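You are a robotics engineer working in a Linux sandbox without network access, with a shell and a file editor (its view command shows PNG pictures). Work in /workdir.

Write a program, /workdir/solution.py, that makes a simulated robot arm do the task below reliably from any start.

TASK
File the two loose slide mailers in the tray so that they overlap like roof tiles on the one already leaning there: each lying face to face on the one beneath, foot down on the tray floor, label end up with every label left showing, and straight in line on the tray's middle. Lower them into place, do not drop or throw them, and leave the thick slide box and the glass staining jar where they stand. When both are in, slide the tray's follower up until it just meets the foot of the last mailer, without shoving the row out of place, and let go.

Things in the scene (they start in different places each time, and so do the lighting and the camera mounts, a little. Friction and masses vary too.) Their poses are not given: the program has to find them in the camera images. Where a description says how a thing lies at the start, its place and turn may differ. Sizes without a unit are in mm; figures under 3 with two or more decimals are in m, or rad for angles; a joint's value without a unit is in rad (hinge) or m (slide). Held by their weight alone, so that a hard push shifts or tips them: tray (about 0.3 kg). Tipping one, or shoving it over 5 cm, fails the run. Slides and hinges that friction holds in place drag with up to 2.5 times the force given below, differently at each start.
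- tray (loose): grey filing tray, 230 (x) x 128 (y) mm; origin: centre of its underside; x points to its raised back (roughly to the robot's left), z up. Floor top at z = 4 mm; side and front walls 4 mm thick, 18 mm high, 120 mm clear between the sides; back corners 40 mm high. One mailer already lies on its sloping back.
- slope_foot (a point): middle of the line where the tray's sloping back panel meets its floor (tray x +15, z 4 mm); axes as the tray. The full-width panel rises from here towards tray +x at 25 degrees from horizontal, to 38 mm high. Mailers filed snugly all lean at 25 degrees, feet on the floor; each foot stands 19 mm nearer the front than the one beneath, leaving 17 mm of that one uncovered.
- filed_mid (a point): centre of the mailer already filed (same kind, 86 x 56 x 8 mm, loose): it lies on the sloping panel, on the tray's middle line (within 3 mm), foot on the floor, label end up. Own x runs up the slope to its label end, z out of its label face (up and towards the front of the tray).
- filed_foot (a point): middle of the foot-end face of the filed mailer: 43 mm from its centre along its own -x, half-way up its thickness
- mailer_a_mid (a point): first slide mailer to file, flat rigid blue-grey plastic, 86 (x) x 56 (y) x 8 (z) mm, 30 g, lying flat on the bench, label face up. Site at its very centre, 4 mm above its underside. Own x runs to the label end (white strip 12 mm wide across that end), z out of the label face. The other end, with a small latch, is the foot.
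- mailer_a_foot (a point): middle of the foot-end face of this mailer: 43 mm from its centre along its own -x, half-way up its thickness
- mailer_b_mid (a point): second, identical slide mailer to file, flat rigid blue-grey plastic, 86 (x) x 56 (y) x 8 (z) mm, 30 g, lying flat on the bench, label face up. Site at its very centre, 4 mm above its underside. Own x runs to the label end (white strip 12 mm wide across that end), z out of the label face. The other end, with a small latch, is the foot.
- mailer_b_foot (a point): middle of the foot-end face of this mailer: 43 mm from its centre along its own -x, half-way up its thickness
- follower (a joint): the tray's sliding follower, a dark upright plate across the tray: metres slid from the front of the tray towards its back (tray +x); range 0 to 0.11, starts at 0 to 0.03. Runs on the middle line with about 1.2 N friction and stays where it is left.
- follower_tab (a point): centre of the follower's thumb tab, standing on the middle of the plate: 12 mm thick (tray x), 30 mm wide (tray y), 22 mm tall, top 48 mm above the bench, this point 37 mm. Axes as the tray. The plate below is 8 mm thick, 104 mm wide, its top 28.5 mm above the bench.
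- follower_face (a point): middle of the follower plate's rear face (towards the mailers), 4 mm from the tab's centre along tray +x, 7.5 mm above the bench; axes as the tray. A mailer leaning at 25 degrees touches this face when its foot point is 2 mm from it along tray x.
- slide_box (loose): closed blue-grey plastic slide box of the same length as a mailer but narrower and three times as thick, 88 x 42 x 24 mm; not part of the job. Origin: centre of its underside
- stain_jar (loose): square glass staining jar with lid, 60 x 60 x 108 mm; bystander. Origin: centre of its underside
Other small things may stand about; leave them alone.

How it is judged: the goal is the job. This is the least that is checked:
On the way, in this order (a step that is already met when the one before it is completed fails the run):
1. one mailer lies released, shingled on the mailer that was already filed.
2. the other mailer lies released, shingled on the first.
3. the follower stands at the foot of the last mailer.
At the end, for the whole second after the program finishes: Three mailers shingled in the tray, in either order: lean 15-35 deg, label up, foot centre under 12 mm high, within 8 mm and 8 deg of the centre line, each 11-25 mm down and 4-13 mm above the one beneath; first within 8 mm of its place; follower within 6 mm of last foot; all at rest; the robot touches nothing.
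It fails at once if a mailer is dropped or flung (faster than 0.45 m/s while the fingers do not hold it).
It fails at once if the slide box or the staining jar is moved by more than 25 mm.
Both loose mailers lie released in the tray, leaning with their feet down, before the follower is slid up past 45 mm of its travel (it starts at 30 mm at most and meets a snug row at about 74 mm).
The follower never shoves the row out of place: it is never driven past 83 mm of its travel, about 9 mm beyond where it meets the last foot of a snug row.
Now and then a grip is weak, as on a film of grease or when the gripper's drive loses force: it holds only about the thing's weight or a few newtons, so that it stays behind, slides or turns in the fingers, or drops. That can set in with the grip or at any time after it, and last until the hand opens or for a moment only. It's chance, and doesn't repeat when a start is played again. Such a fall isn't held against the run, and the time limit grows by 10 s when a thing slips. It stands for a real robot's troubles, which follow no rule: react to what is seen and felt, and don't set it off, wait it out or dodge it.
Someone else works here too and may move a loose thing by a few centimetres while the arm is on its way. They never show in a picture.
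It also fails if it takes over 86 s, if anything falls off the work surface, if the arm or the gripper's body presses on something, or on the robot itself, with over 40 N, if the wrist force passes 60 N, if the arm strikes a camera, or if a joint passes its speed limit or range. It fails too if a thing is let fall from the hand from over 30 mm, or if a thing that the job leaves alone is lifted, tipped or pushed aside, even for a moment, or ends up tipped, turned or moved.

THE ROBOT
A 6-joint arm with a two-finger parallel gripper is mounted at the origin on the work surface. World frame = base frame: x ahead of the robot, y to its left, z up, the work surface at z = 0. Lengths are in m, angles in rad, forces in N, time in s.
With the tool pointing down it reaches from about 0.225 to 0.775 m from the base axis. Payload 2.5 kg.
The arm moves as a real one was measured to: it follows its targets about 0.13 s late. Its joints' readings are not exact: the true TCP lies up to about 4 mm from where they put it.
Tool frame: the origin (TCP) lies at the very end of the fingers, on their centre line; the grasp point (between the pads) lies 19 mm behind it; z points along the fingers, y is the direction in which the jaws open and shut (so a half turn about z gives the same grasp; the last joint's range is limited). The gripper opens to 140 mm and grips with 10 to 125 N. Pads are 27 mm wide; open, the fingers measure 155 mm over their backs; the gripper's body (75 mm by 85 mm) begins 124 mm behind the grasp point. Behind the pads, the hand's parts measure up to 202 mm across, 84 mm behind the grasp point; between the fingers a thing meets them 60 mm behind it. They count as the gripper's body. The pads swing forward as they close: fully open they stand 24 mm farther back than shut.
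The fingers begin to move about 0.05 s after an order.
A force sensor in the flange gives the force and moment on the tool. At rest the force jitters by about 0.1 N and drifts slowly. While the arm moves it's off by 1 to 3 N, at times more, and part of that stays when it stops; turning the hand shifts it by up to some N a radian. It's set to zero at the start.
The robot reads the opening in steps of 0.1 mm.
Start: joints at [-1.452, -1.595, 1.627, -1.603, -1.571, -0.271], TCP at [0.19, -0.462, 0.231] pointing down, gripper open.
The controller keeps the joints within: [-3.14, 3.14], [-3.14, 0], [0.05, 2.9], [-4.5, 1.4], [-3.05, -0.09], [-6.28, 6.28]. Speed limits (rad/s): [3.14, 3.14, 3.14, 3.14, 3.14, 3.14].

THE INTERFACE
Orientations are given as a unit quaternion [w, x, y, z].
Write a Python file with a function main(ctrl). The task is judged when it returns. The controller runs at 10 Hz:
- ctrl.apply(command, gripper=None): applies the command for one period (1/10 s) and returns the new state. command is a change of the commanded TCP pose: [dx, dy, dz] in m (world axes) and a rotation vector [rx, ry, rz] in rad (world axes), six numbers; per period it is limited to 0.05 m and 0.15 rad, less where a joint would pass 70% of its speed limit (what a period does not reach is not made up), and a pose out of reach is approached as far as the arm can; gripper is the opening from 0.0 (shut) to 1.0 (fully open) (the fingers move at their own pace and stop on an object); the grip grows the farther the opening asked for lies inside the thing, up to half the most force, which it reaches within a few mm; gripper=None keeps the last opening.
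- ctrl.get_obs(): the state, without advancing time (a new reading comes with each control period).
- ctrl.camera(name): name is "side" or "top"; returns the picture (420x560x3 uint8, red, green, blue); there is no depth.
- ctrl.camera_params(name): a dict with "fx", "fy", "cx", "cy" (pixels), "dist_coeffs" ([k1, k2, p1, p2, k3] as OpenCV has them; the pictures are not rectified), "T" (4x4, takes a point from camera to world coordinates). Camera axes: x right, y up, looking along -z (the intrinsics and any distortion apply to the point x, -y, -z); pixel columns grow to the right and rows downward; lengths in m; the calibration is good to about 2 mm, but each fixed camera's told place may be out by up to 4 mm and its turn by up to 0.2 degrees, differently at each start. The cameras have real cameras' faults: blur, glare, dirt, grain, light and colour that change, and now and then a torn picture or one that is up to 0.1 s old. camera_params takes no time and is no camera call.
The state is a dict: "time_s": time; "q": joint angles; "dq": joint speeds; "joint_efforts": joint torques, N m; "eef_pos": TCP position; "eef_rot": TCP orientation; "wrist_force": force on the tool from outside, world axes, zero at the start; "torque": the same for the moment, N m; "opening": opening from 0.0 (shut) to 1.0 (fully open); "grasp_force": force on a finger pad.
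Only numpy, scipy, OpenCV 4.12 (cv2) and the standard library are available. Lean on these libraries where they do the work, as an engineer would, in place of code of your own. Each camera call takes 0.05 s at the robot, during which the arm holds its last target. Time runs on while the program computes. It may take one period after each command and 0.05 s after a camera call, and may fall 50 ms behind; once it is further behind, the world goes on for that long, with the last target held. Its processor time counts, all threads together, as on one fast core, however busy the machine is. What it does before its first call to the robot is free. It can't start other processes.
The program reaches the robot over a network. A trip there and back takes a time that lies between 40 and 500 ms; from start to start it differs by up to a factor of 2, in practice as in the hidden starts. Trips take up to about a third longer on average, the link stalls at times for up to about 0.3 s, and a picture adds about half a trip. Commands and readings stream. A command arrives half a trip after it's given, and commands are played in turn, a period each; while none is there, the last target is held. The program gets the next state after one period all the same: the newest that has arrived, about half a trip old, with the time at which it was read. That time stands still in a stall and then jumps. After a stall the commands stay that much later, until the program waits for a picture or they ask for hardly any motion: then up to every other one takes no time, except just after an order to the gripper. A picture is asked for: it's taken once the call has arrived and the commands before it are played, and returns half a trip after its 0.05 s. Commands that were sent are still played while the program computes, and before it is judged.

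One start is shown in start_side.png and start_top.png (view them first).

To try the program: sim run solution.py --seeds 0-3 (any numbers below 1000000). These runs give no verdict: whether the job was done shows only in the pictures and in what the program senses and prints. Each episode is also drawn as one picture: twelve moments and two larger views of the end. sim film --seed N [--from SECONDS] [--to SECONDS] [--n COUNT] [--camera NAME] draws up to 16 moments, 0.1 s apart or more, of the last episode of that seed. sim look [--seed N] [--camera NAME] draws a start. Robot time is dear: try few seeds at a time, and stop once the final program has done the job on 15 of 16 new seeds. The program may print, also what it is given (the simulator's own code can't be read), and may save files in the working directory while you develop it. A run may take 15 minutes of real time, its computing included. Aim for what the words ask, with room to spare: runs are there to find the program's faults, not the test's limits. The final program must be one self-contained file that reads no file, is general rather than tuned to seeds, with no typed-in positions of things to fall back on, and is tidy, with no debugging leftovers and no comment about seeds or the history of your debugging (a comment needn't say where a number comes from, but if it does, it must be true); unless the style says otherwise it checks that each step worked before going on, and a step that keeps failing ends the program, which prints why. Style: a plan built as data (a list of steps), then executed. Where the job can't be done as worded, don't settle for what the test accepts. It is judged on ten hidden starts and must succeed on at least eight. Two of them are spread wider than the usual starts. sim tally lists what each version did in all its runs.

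View /workdir/start_side.png

View /workdir/start_top.png

```bash
cd /workdir; ls -la; sim --help; sim run --help; sim look --help; sim film --help; nproc; python3 -c "import cv2,scipy,numpy;print(cv2.__version__,scipy.__version__,numpy.__version__)"; python3 -c "import matplotlib"
```

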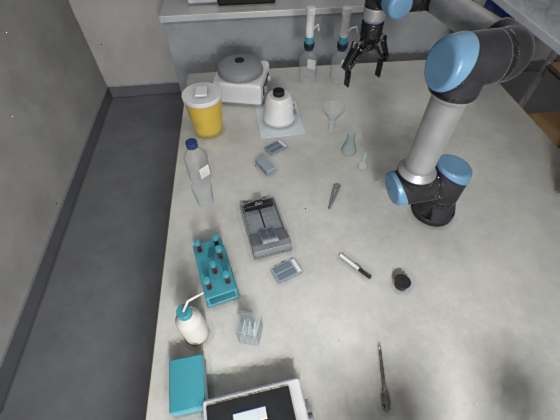

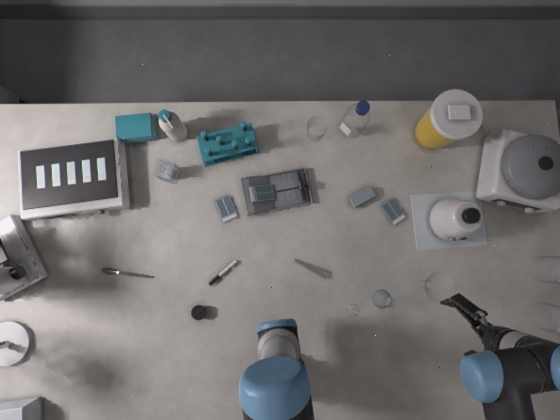

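```text
total 476
drwxr-xr-x  3 agent agent   4096 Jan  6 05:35 .
drwxr-xr-x 23 root  root    4096 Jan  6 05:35 ..
drwxr-xr-x  2 agent agent   4096 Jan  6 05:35 pics
-rw-r--r--  1 agent agent 250253 Jan  1  1970 start_side.png
-rw-r--r--  1 agent agent 219572 Jan  1  1970 start_top.png
usage: sim [-h] {run,look,film,tally} ...

positional arguments:
  {run,look,film,tally}

options:
  -h, --help            show this help message and exit
usage: sim run [-h] [--seeds SEEDS] [--film] program

positional arguments:
  program

options:
  -h, --help     show this help message and exit
  --seeds SEEDS
  --film
usage: sim look [-h] [--seed SEED] [--camera CAMERA]

options:
  -h, --help       show this help message and exit
  --seed SEED
  --camera CAMERA
usage: sim film [-h] [--seed SEED] [--from START] [--to STOP] [--n N]
                [--camera CAMERA]

options:
  -h, --help       show this help message and exit
  --seed SEED
  --from START
  --to STOP
  --n N
  --camera CAMERA
4
4.12.0 1.16.1 2.3.5
Traceback (most recent call last):
  File "<string>", line 1, in <module>
    import matplotlib
ModuleNotFoundError: No module named 'matplotlib'
```

```bash
cd /workdir; python3 -c "
import cv2,numpy as np
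a=cv2.imread('start_top.png')[140:250,195:425];b=cv2.imread('start_side.png')[130:300,210:330]
cv2.imwrite('z1.png',cv2.resize(a,None,fx=6,fy=6,interpolation=cv2.INTER_CUBIC))
cv2.imwrite('z2.png',cv2.resize(b,None,fx=7,fy=7,interpolation=cv2.INTER_CUBIC))"; sim look --seed 1; sim look --seed 2 --camera top; ls pics; sim tally
```

View /workdir/z1.png

View /workdir/z2.png

```text
picture: /workdir/pics/look_1.png
picture: /workdir/pics/look_2.png
look_1.png
look_2.png
no runs yet
```

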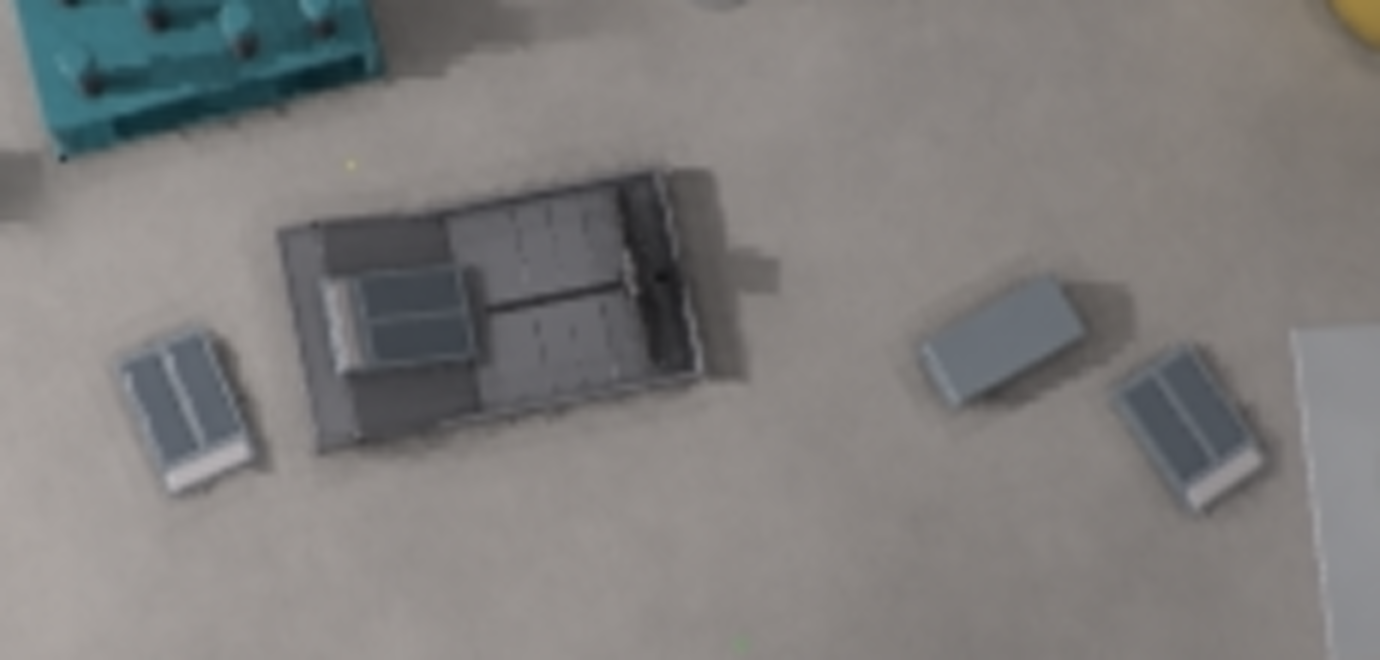

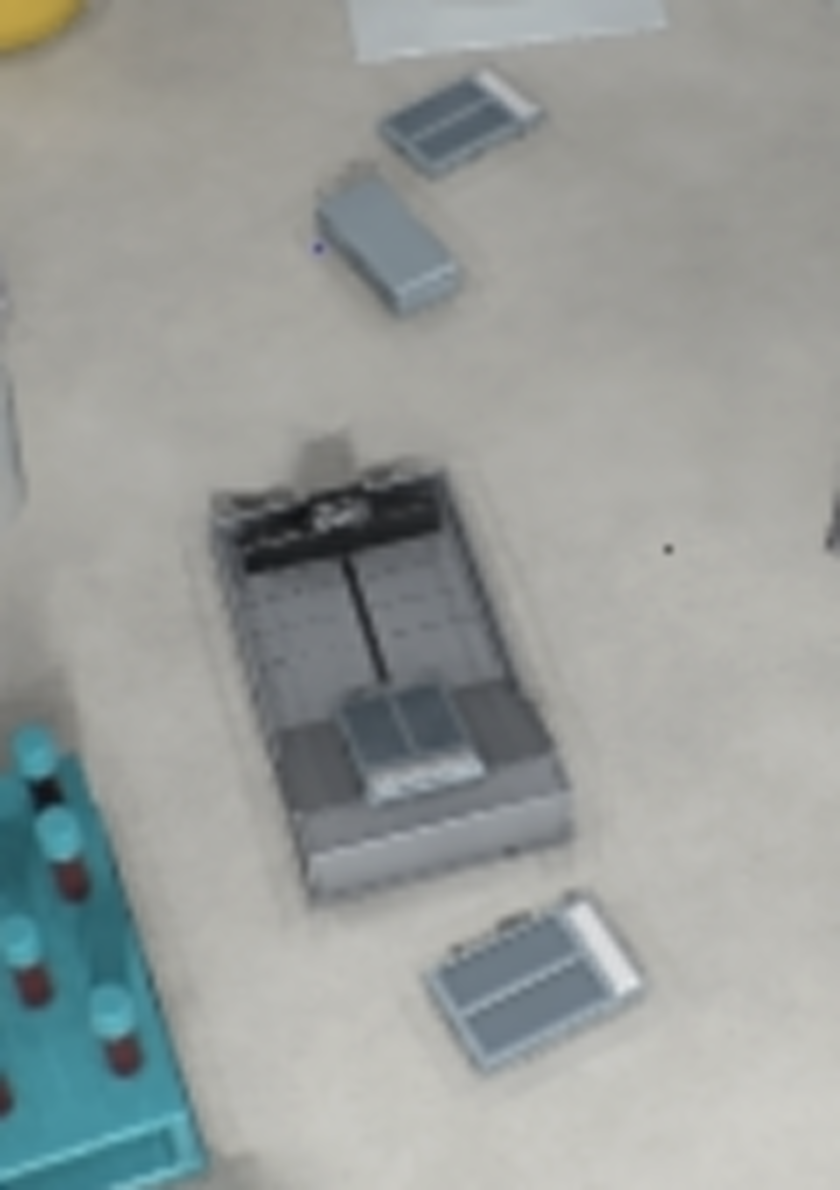

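View /workdir/pics/look_1.png

```bash
cd /workdir; mkdir -p data; cat > cap.py <<'E'
import numpy as np, pickle, time
def main(ctrl):
    d={'p':{n:ctrl.camera_params(n) for n in('top','side')},'im':{'top':[],'side':[]}}
    o=ctrl.get_obs()
    ts=[]
    for i in range(3):
        for n in ('top','side'):
            d['im'][n].append(ctrl.camera(n)); ts.append(round(ctrl.get_obs()['time_s'],2))
    print(o,ts); print(d['p'])
    k='%06d'%int(abs(np.array(d['p']['top']['T']).sum())*1e7%1e6)
    print('key',k)
    pickle.dump(d,open('data/s_%s.pkl'%k,'wb'))
E
time sim run cap.py --seeds 0-3; ls data pics
```

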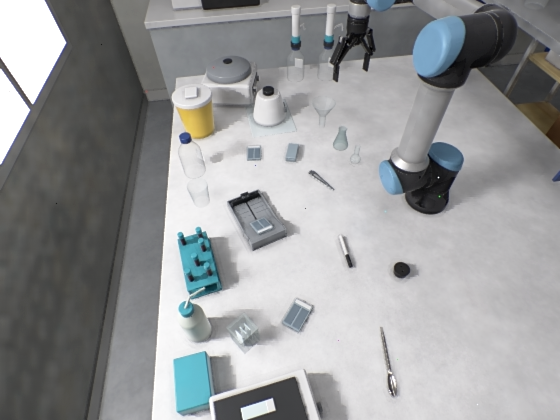

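```text
seed 0: ran (2.0 s)
  peaks (forces smoothed over 0.04 s; joint_speed as a share of its limit): {'wrist_N': 0.02, 'joint_speed': 0.0}
  printed:
    {'time_s': 0.0, 'q': array([-1.452336, -1.594512,  1.62726 , -1.603488, -1.5708  , -0.27138 ]), 'dq': array([ 1.93031301e-03, -1.08441565e-03, -3.01941279e-03, -2.36826441e-03,
           -2.71041942e-03, -7.98300080e-05]), 'joint_efforts': array([ 5.50732464e-02, -2.24039295e+01, -2.36842664e+01, -2.70322338e+00,
           -2.07830861e-02,  2.67686187e-02]), 'eef_pos': array([ 0.1899877 , -0.46248   ,  0.23117393]), 'eef_rot': array([-2.01818447e-05,  8.30674643e-01, -5.56758149e-01, -1.97292475e-05]), 'wrist_force': array([0., 0., 0.]), 'torque': array([-6.67417568e-05, -9.39077840e-04,  5.68057952e-04]), 'grasp_force': 0.0, 'opening': 0.9999428571428571} [0.1, 0.22, 0.33, 0.44, 0.57, 0.68]
    {'top': {'fx': 341.29375, 'fy': 340.95250000000004, 'cx': 281.18875, 'cy': 210.34875, 'dist_coeffs': array([-5.334e-02,  6.130e-02,  9.000e-05,  2.300e-04, -2.032e-02]), 'T': array([[-0.00590837,  0.99147621, -0.13015382,  0.38523825],
           [-0.99998041, -0.00558925,  0.00281704,  0.00753879],
           [ 0.00206557,  0.13016792,  0.99148981,  1.18520166],
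           [ 0.        ,  0.        ,  0.        ,  1.        ]])}, 'side': {'fx': 341.8625, 'fy': 341.38124999999997, 'cx': 283.56, 'cy': 212.11625, 'dist_coeffs': array([-0.05513,  0.06234, -0.00062,  0.00087, -0.02063]), 'T': array([[-0.99221316, -0.08762312,  0.08851683,  0.6366525 ],
           [ 0.12386665, -0.76861185,  0.62760885,  0.72067378],
           [ 0.01304204,  0.63368605,  0.77348038,  0.93573037],
           [ 0.        ,  0.        ,  0.        ,  1.        ]])}}
    key 543633
seed 1: ran (1.97 s)
  peaks (forces smoothed over 0.04 s; joint_speed as a share of its limit): {'wrist_N': 0.02, 'joint_speed': 0.0}
  printed:
    {'time_s': 0.0, 'q': array([-1.452288, -1.594488,  1.627212, -1.603524, -1.570788, -0.271284]), 'dq': array([-0.00067673,  0.00075337, -0.00246338, -0.00095613,  0.00454416,
            0.00320966]), 'joint_efforts': array([  0.06959026, -22.49171376, -23.65113354,  -2.6932817 ,
             0.05319239,   0.06233134]), 'eef_pos': array([ 0.19001768, -0.46250131,  0.23118958]), 'eef_rot': array([-1.31672350e-06,  8.30661281e-01, -5.56778085e-01,  4.35582673e-06]), 'wrist_force': array([0., 0., 0.]), 'torque': array([0.01088445, 0.00725588, 0.00410138]), 'grasp_force': 0.0, 'opening': 0.9999428571428571} [0.09, 0.21, 0.32, 0.42, 0.54, 0.65]
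    {'top': {'fx': 341.29375, 'fy': 340.95250000000004, 'cx': 281.18875, 'cy': 210.34875, 'dist_coeffs': array([-5.334e-02,  6.130e-02,  9.000e-05,  2.300e-04, -2.032e-02]), 'T': array([[-2.00752176e-02,  9.90090591e-01, -1.38987796e-01,
             3.70205780e-01],
           [-9.99795971e-01, -2.01912454e-02,  5.75299267e-04,
             1.73563685e-02],
           [-2.23673832e-03,  1.38970988e-01,  9.90293927e-01,
             1.20784905e+00],
           [ 0.00000000e+00,  0.00000000e+00,  0.00000000e+00,
             1.00000000e+00]])}, 'side': {'fx': 341.8625, 'fy': 341.38124999999997, 'cx': 283.56, 'cy': 212.11625, 'dist_coeffs': array([-0.05513,  0.06234, -0.00062,  0.00087, -0.02063]), 'T': array([[-0.98685737, -0.13402154,  0.09028156,  0.6361634 ],
           [ 0.16096834, -0.76620027,  0.62211441,  0.73521059],
           [-0.01420298,  0.62847066,  0.77770361,  0.94990836],
           [ 0.        ,  0.        ,  0.        ,  1.        ]])}}
    key 340550
seed 2: ran (1.97 s)
  peaks (forces smoothed over 0.04 s; joint_speed as a share of its limit): {'wrist_N': 0.02, 'joint_speed': 0.0}
  printed:
    {'time_s': 0.0, 'q': array([-1.45224 , -1.594476,  1.627236, -1.603488, -1.570836, -0.271248]), 'dq': array([-0.00114686, -0.00160043,  0.00315335,  0.000561  ,  0.00271742,
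           -0.00285193]), 'joint_efforts': array([ 5.53137359e-02, -2.25507233e+01, -2.36868825e+01, -2.70455792e+00,
           -1.47087067e-02, -4.82308919e-02]), 'eef_pos': array([ 0.19002111, -0.46247416,  0.2311684 ]), 'eef_rot': array([-1.30134047e-05,  8.30664622e-01, -5.56773100e-01, -3.72998636e-05]), 'wrist_force': array([0., 0., 0.]), 'torque': array([-0.00016709,  0.00158127,  0.00119243]), 'grasp_force': 0.0, 'opening': 0.9999428571428571} [0.09, 0.21, 0.32, 0.42, 0.53, 0.65]
    {'top': {'fx': 341.29375, 'fy': 340.95250000000004, 'cx': 281.18875, 'cy': 210.34875, 'dist_coeffs': array([-5.334e-02,  6.130e-02,  9.000e-05,  2.300e-04, -2.032e-02]), 'T': array([[ 0.01482548,  0.99091633, -0.13366013,  0.37988189],
           [-0.99951773,  0.01833478,  0.02506287,  0.03526814],
           [ 0.02728583,  0.1332241 ,  0.99071026,  1.21092395],
           [ 0.        ,  0.        ,  0.        ,  1.        ]])}, 'side': {'fx': 341.8625, 'fy': 341.38124999999997, 'cx': 283.56, 'cy': 212.11625, 'dist_coeffs': array([-0.05513,  0.06234, -0.00062,  0.00087, -0.02063]), 'T': array([[-0.99411581, -0.08279868,  0.06984361,  0.63188354],
           [ 0.10829751, -0.77353093,  0.62443698,  0.73790974],
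           [ 0.00232363,  0.62832657,  0.77794622,  0.97131127],
           [ 0.        ,  0.        ,  0.        ,  1.        ]])}}
    key 932557
seed 3: ran (2.03 s)
  peaks (forces smoothed over 0.04 s; joint_speed as a share of its limit): {'wrist_N': 0.02, 'joint_speed': 0.0}
  printed:
    {'time_s': 0.0, 'q': array([-1.452276, -1.594488,  1.627188, -1.6035  , -1.57074 , -0.271296]), 'dq': array([-0.00176772,  0.00197243,  0.00116854,  0.00131145, -0.00031169,
           -0.0019666 ]), 'joint_efforts': array([-7.16037098e-04, -2.26498653e+01, -2.37019641e+01, -2.62945351e+00,
            1.68813780e-02, -9.60910035e-03]), 'eef_pos': array([ 0.19003966, -0.46249738,  0.23119898]), 'eef_rot': array([-1.69427136e-05,  8.30667962e-01, -5.56768117e-01,  2.25719853e-05]), 'wrist_force': array([0., 0., 0.]), 'torque': array([-0.00856872,  0.0013421 ,  0.00653215]), 'grasp_force': 0.0, 'opening': 0.9999428571428571} [0.1, 0.22, 0.34, 0.47, 0.58, 0.71]
    {'top': {'fx': 341.29375, 'fy': 340.95250000000004, 'cx': 281.18875, 'cy': 210.34875, 'dist_coeffs': array([-5.334e-02,  6.130e-02,  9.000e-05,  2.300e-04, -2.032e-02]), 'T': array([[ 0.02323691,  0.99427188, -0.10432385,  0.39314433],
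           [-0.99969081,  0.02218529, -0.0112296 ,  0.01834538],
           [-0.00885082,  0.10455253,  0.99447998,  1.2122562 ],
           [ 0.        ,  0.        ,  0.        ,  1.        ]])}, 'side': {'fx': 341.8625, 'fy': 341.38124999999997, 'cx': 283.56, 'cy': 212.11625, 'dist_coeffs': array([-0.05513,  0.06234, -0.00062,  0.00087, -0.02063]), 'T': array([[-0.99255483, -0.08847091,  0.08371259,  0.6162436 ],
           [ 0.12167453, -0.75124242,  0.64871422,  0.74261089],
           [ 0.0054961 ,  0.65407013,  0.75641395,  0.93548254],
           [ 0.        ,  0.        ,  0.        ,  1.        ]])}}
    key 383774
4 run
data:
s_340550.pkl
s_383774.pkl
s_543633.pkl
s_932557.pkl

pics:
look_1.png
look_2.png

real	0m8.018s
user	0m0.032s
sys	0m0.008s
```

```bash
cd /workdir; sed -i "s/    print(o,ts); print(d\['p'\])/    print(ts)/" cap.py; sim run cap.py --seeds 4-19 > cap.log; grep -E "^seed|key|\[0" cap.log | paste - - - 
python3 - <<'E'
import re,os
t=open('cap.log').read()
m={0:'543633',1:'340550',2:'932557',3:'383774'}
for s,k in zip(re.findall(r'seed (\d+):',t),re.findall(r'key (\d+)',t)): m[int(s)]=k
for s,k in m.items(): os.rename(f'data/s_{k}.pkl',f'data/start{s}.pkl')
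E
cat > vis.py <<'E'
import numpy as np,cv2,pickle
def proj(p,P):
    T=np.array(p['T']);P=np.asarray(P,float)
    c=(P-T[:3,3])@T[:3,:3]*[1,-1,-1]
    x=c[...,0]/c[...,2];y=c[...,1]/c[...,2];k1,k2,p1,p2,k3=p['dist_coeffs'];r=x*x+y*y
    f=1+r*(k1+r*(k2+r*k3))
    return np.stack([p['fx']*(x*f+2*p1*x*y+p2*(r+2*x*x))+p['cx'],p['fy']*(y*f+p1*(r+2*y*y)+2*p2*x*y)+p['cy']],-1)
def ortho(im,p,x0,x1,y0,y1,res,z=0.008):
    X,Y=np.meshgrid(np.arange(x1,x0,-res),np.arange(y1,y0,-res),indexing='ij')
    uv=proj(p,np.stack([X,Y,X*0+z],-1)).astype(np.float32)
    return cv2.remap(im,uv[...,0],uv[...,1],cv2.INTER_CUBIC)
def load(s): return pickle.load(open(f'data/start{s}.pkl','rb'))
def tile(ims,n):
    ims=list(ims)
    while len(ims)%n: ims.append(ims[0]*0)
    return np.vstack([np.hstack(ims[i:i+n]) for i in range(0,len(ims),n)])
E
python3 -c "
from vis import *
ims=[]
for s in range(20):
    d=load(s); ims.append(ortho(d['im']['top'][0],d['p']['top'],.2,.85,-.55,.55,.0022)[...,::-1])
cv2.imwrite('z1.png',tile(ims,4))"
```

View /workdir/z1.png

```text
seed 4: ran (1.98 s)	    [0.1, 0.22, 0.33, 0.44, 0.56, 0.67]	    key 625629
seed 5: ran (1.97 s)	    [0.09, 0.21, 0.32, 0.42, 0.53, 0.65]	    key 009918
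seed 6: ran (1.97 s)	    [0.09, 0.21, 0.32, 0.42, 0.53, 0.65]	    key 243037
seed 7: ran (2.14 s)	    [0.12, 0.26, 0.4, 0.53, 0.68, 0.82]	    key 741408
seed 8: ran (1.97 s)	    [0.09, 0.21, 0.32, 0.42, 0.54, 0.65]	    key 192962
seed 9: ran (1.97 s)	    [0.09, 0.21, 0.32, 0.42, 0.53, 0.65]	    key 403991
seed 10: ran (2.08 s)	    [0.11, 0.23, 0.37, 0.5, 0.62, 0.76]	    key 924857
seed 11: ran (2.11 s)	    [0.11, 0.24, 0.38, 0.52, 0.65, 0.78]	    key 446421
seed 12: ran (1.97 s)	    [0.09, 0.21, 0.32, 0.42, 0.53, 0.65]	    key 424613
seed 13: ran (1.97 s)	    [0.09, 0.21, 0.32, 0.42, 0.54, 0.65]	    key 953266
seed 14: ran (1.97 s)	    [0.09, 0.21, 0.32, 0.42, 0.54, 0.65]	    key 726458
seed 15: ran (2.1 s)	    [0.11, 0.24, 0.38, 0.51, 0.64, 0.78]	    key 153231
seed 16: ran (2.13 s)	    [0.12, 0.25, 0.39, 0.53, 0.68, 0.81]	    key 723744
seed 17: ran (1.97 s)	    [0.09, 0.21, 0.32, 0.42, 0.54, 0.65]	    key 563922
seed 18: ran (2.1 s)	    [0.11, 0.24, 0.38, 0.51, 0.64, 0.78]	    key 978670
seed 19: ran (1.97 s)	    [0.09, 0.21, 0.32, 0.42, 0.54, 0.65]	    key 171474
```

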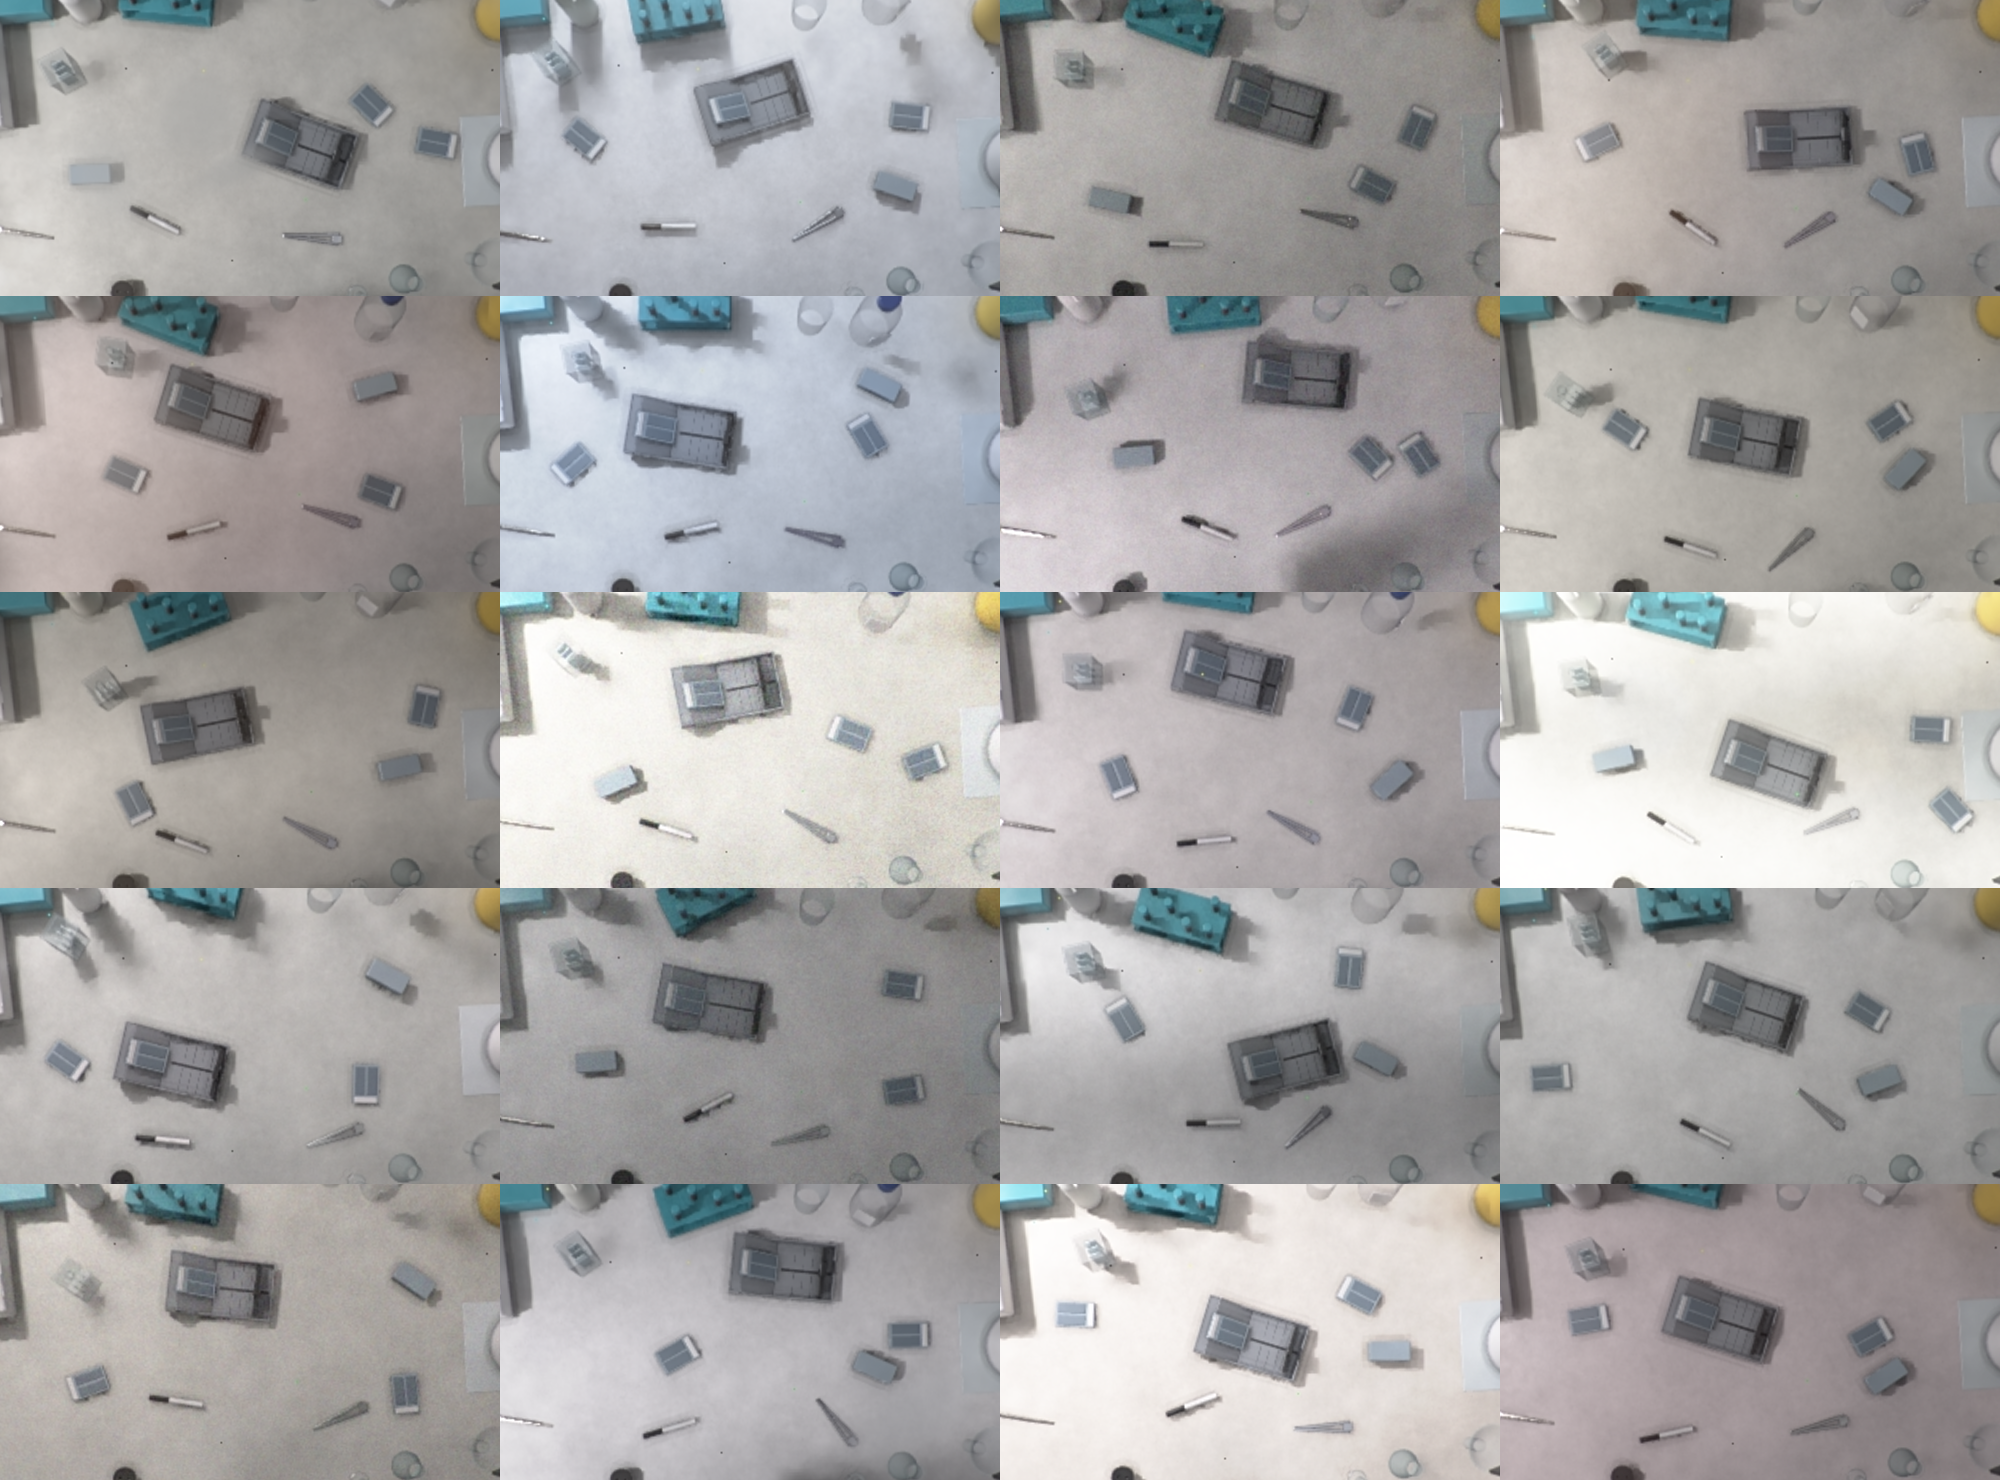

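```bash
cd /workdir; cat > avg.py <<'E'
from vis import *
from scipy.optimize import minimize
def samp(im,p,pose,X,Y,Z):
    c,s=np.cos(pose[2]),np.sin(pose[2])
    uv=proj(p,np.stack([pose[0]+c*X-s*Y,pose[1]+s*X+c*Y,Z+0*X],-1)/1000).astype(np.float32)
    return cv2.remap(im,uv[...,0],uv[...,1],cv2.INTER_CUBIC)
def mtex(X,Y):
    t=np.full(X.shape,160.);t[(abs(X)<43)&(abs(Y)<28)]=130;t[(X>-40)&(X<28)&(abs(Y)<25)&(abs(Y)>1.5)]=85;t[(X>30)&(X<42)&(abs(Y)<27)]=190;return t
def ttex(X,Y):
    t=np.full(X.shape,160.);t[(abs(X)<115)&(abs(Y)<64)]=95;t[(X>15)&(X<88)&(abs(Y)<60)]=75;t[(X>-100)&(X<10)&(abs(Y)<2)]=30;t[(X>-105)&(X<-85)&(abs(Y)<52)]=50;t[(X>77)&(X<88)&(abs(Y)<28)]=140;return t
def find(o,tex,h,angs,n):
    best=None
    a,b=np.meshgrid(-np.arange(-h,h+1)*3.,-np.arange(-h,h+1)*3.,indexing='ij')
    R=np.array([cv2.matchTemplate(o,cv2.GaussianBlur(tex(np.cos(t)*a+np.sin(t)*b,-np.sin(t)*a+np.cos(t)*b).astype('f4'),(0,0),.7),cv2.TM_CCOEFF_NORMED) for t in angs])
    out=[]
    for k in range(n):
        i,r,c=np.unravel_index(R.argmax(),R.shape);out.append((np.array([850-3*(r+h),550-3*(c+h),angs[i]]),R.max()));R[:,max(0,r-12):r+12,max(0,c-12):c+12]=-1
    return out
def ref(g,p,pose,X,Y,Z,T):
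    sc=np.array([1,1,.02])
    f=lambda v:-np.corrcoef(samp(g,p,pose+v*sc,X,Y,Z).ravel(),T.ravel())[0,1]
    r=minimize(f,np.zeros(3),method='Nelder-Mead',options=dict(initial_simplex=np.vstack([np.zeros(3),2*np.eye(3)]),xatol=.05,fatol=1e-4));return pose+r.x*sc,-r.fun
MX,MY=np.meshgrid(np.arange(-50,50.1,1),np.arange(35,-35.1,-1))
TX,TY=np.meshgrid(np.arange(-135,135.1,1),np.arange(80,-80.1,-1))
TZ=np.clip(4+(TX-15)*np.tan(np.radians(25)),4,38)
M={'top':[],'side':[]};T={'top':[],'side':[]}
for s in range(20):
    d=load(s);im={n:np.median(d['im'][n],0).astype('f4') for n in M};g={n:im[n].mean(2) for n in M}
    o=ortho(g['top'],d['p']['top'],.2,.85,-.55,.55,.003)
    t=find(o,ttex,45,np.radians(np.arange(50,131,4)),1);m=find(o,mtex,17,np.radians(np.arange(0,360,10)),4)
    mm=sorted([ref(g['top'],d['p']['top'],a[0]+[0,0,k],MX,MY,8,cv2.GaussianBlur(mtex(MX,MY),(0,0),1.5)) for a in m for k in(0,np.pi)],key=lambda a:-a[1])
    print(s,t[0][0].round(2),round(t[0][1],2),[(a.round(1).tolist(),round(float(b),2)) for a,b in mm[:3]])
    for n in M:
        T[n].append([im[n],d['p'][n],t[0][0]])
        for a in mm[:2]:M[n].append([im[n],d['p'][n],a[0]])
outs=[]
for L,X,Y,Z,tex,z in((M,MX,MY,8,mtex,8),(T,TX,TY,TZ,ttex,5)):
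  ims=[]
  for n in M:
    tm=cv2.GaussianBlur(tex(X,Y),(0,0),1.5)
    for it in range(3):
        acc=[]
        for e in L[n]:
            e[2],c=ref(e[0].mean(2),e[1],e[2],X,Y,Z,tm);acc.append(samp(e[0],e[1],e[2],X,Y,Z))
        A=np.mean(acc,0);tm=A.mean(2)
    A=cv2.resize(np.clip((A-20)*1.3,0,255).astype('u1')[...,::-1],None,fx=z,fy=z,interpolation=cv2.INTER_CUBIC)
    for x in range(-130,131,10):
        u=int((x-X[0,0]+.5)*z);cv2.line(A,(u,0),(u,10),(0,0,255));cv2.putText(A,str(x),(u-12,22),0,.35,(0,0,255))
        v=int((Y[0,0]-x+.5)*z);cv2.line(A,(0,v),(10,v),(0,0,255));cv2.putText(A,str(x),(12,v+4),0,.35,(0,0,255))
    ims.append(A)
  outs.append(ims)
cv2.imwrite('z1.png',np.hstack(outs[0]));cv2.imwrite('z2.png',np.vstack(outs[1]))
E
python3 avg.py
```

View /workdir/z1.png

View /workdir/z2.png

```text
0 [ 535.   -113.      1.15] 0.83 [([621.4, -267.3, 3.9], 0.89), ([537.1, -408.3, 4.5], 0.88), ([631.5, -257.2, 7.1], 0.87)]
1 [616.    -8.     1.99] 0.74 [([554.0, 378.0, 0.9], 0.86), ([590.1, -350.1, 4.7], 0.82), ([546.2, 367.9, 4.0], 0.82)]
2 [616.   -62.     1.29] 0.87 [([568.6, -368.4, 5.9], 0.89), ([443.4, -268.2, 7.4], 0.88), ([435.1, -284.8, 4.2], 0.87)]
3 [ 547.   -116.      1.64] 0.88 [([511.8, -370.3, 0.3], 0.85), ([546.3, 315.6, 5.1], 0.84), ([496.5, -374.9, 3.4], 0.83)]
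4 [595.    61.     1.22] 0.84 [([463.8, 288.1, 1.2], 0.9), ([425.5, -273.2, 1.2], 0.89), ([421.1, -285.1, 4.4], 0.85)]
5 [541.  139.    1.5] 0.82 [([543.0, -258.6, 0.5], 0.87), ([527.9, -267.8, 3.7], 0.87), ([677.0, -477.4, 0.3], 0.76)]
6 [ 673.   -107.      1.43] 0.84 [([501.9, -373.9, 6.9], 0.9), ([490.2, -382.3, 3.7], 0.89), ([497.7, -266.0, 3.9], 0.85)]
7 [538.     7.     1.36] 0.89 [([566.7, -294.5, 2.2], 0.88), ([574.5, -306.0, 5.3], 0.87), ([566.7, 287.5, 1.0], 0.87)]
8 [559.   103.     1.78] 0.86 [([598.6, -384.9, 6.1], 0.91), ([584.9, -382.4, 3.0], 0.88), ([401.7, 253.7, 0.5], 0.8)]
9 [628.    43.     1.85] 0.8 [([532.3, -236.8, 4.3], 0.89), ([538.5, -221.5, 1.2], 0.87), ([475.2, -382.4, 5.1], 0.82)]
10 [670.    40.     1.29] 0.85 [([594.6, -231.1, 2.7], 0.84), ([608.2, -237.4, 5.9], 0.82), ([459.2, 291.2, 0.4], 0.82)]
11 [466.   -53.     1.22] 0.89 [([547.6, -395.6, 4.7], 0.91), ([548.3, -382.7, 1.5], 0.9), ([372.9, -442.2, 3.9], 0.87)]
12 [457.   160.     1.43] 0.77 [([477.8, 416.4, 1.0], 0.87), ([435.0, -255.9, -0.0], 0.87), ([776.2, -383.7, 0.9], 0.83)]
13 [595.    76.     1.43] 0.87 [([636.9, -335.3, 4.6], 0.91), ([405.3, -337.3, 4.9], 0.89), ([403.6, -323.8, 1.7], 0.88)]
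14 [469.   -80.     1.85] 0.76 [([673.3, -219.6, -0.1], 0.9), ([544.4, 265.8, 3.6], 0.89), ([658.5, -218.4, 3.0], 0.87)]
15 [583.     4.     1.29] 0.88 [([431.4, 453.2, 1.6], 0.93), ([432.5, 440.4, 4.8], 0.9), ([586.7, -246.4, 1.0], 0.88)]
16 [613.    58.     1.57] 0.77 [([390.8, -342.2, 3.2], 0.85), ([404.4, -341.4, 0.1], 0.85), ([613.6, 352.5, 0.5], 0.79)]
17 [664.   -74.     1.43] 0.85 [([468.1, 173.1, 2.1], 0.91), ([517.9, -333.9, 1.6], 0.91), ([518.2, -346.9, 4.7], 0.89)]
18 [508.    -5.     1.29] 0.87 [([563.1, 400.1, 1.5], 0.92), ([596.7, -259.5, 4.2], 0.85), ([605.7, -242.1, 7.4], 0.83)]
19 [550.    58.     1.22] 0.89 [([549.7, 369.6, 1.7], 0.89), ([506.8, -251.6, 8.4], 0.83), ([513.7, -264.1, 5.2], 0.83)]
```

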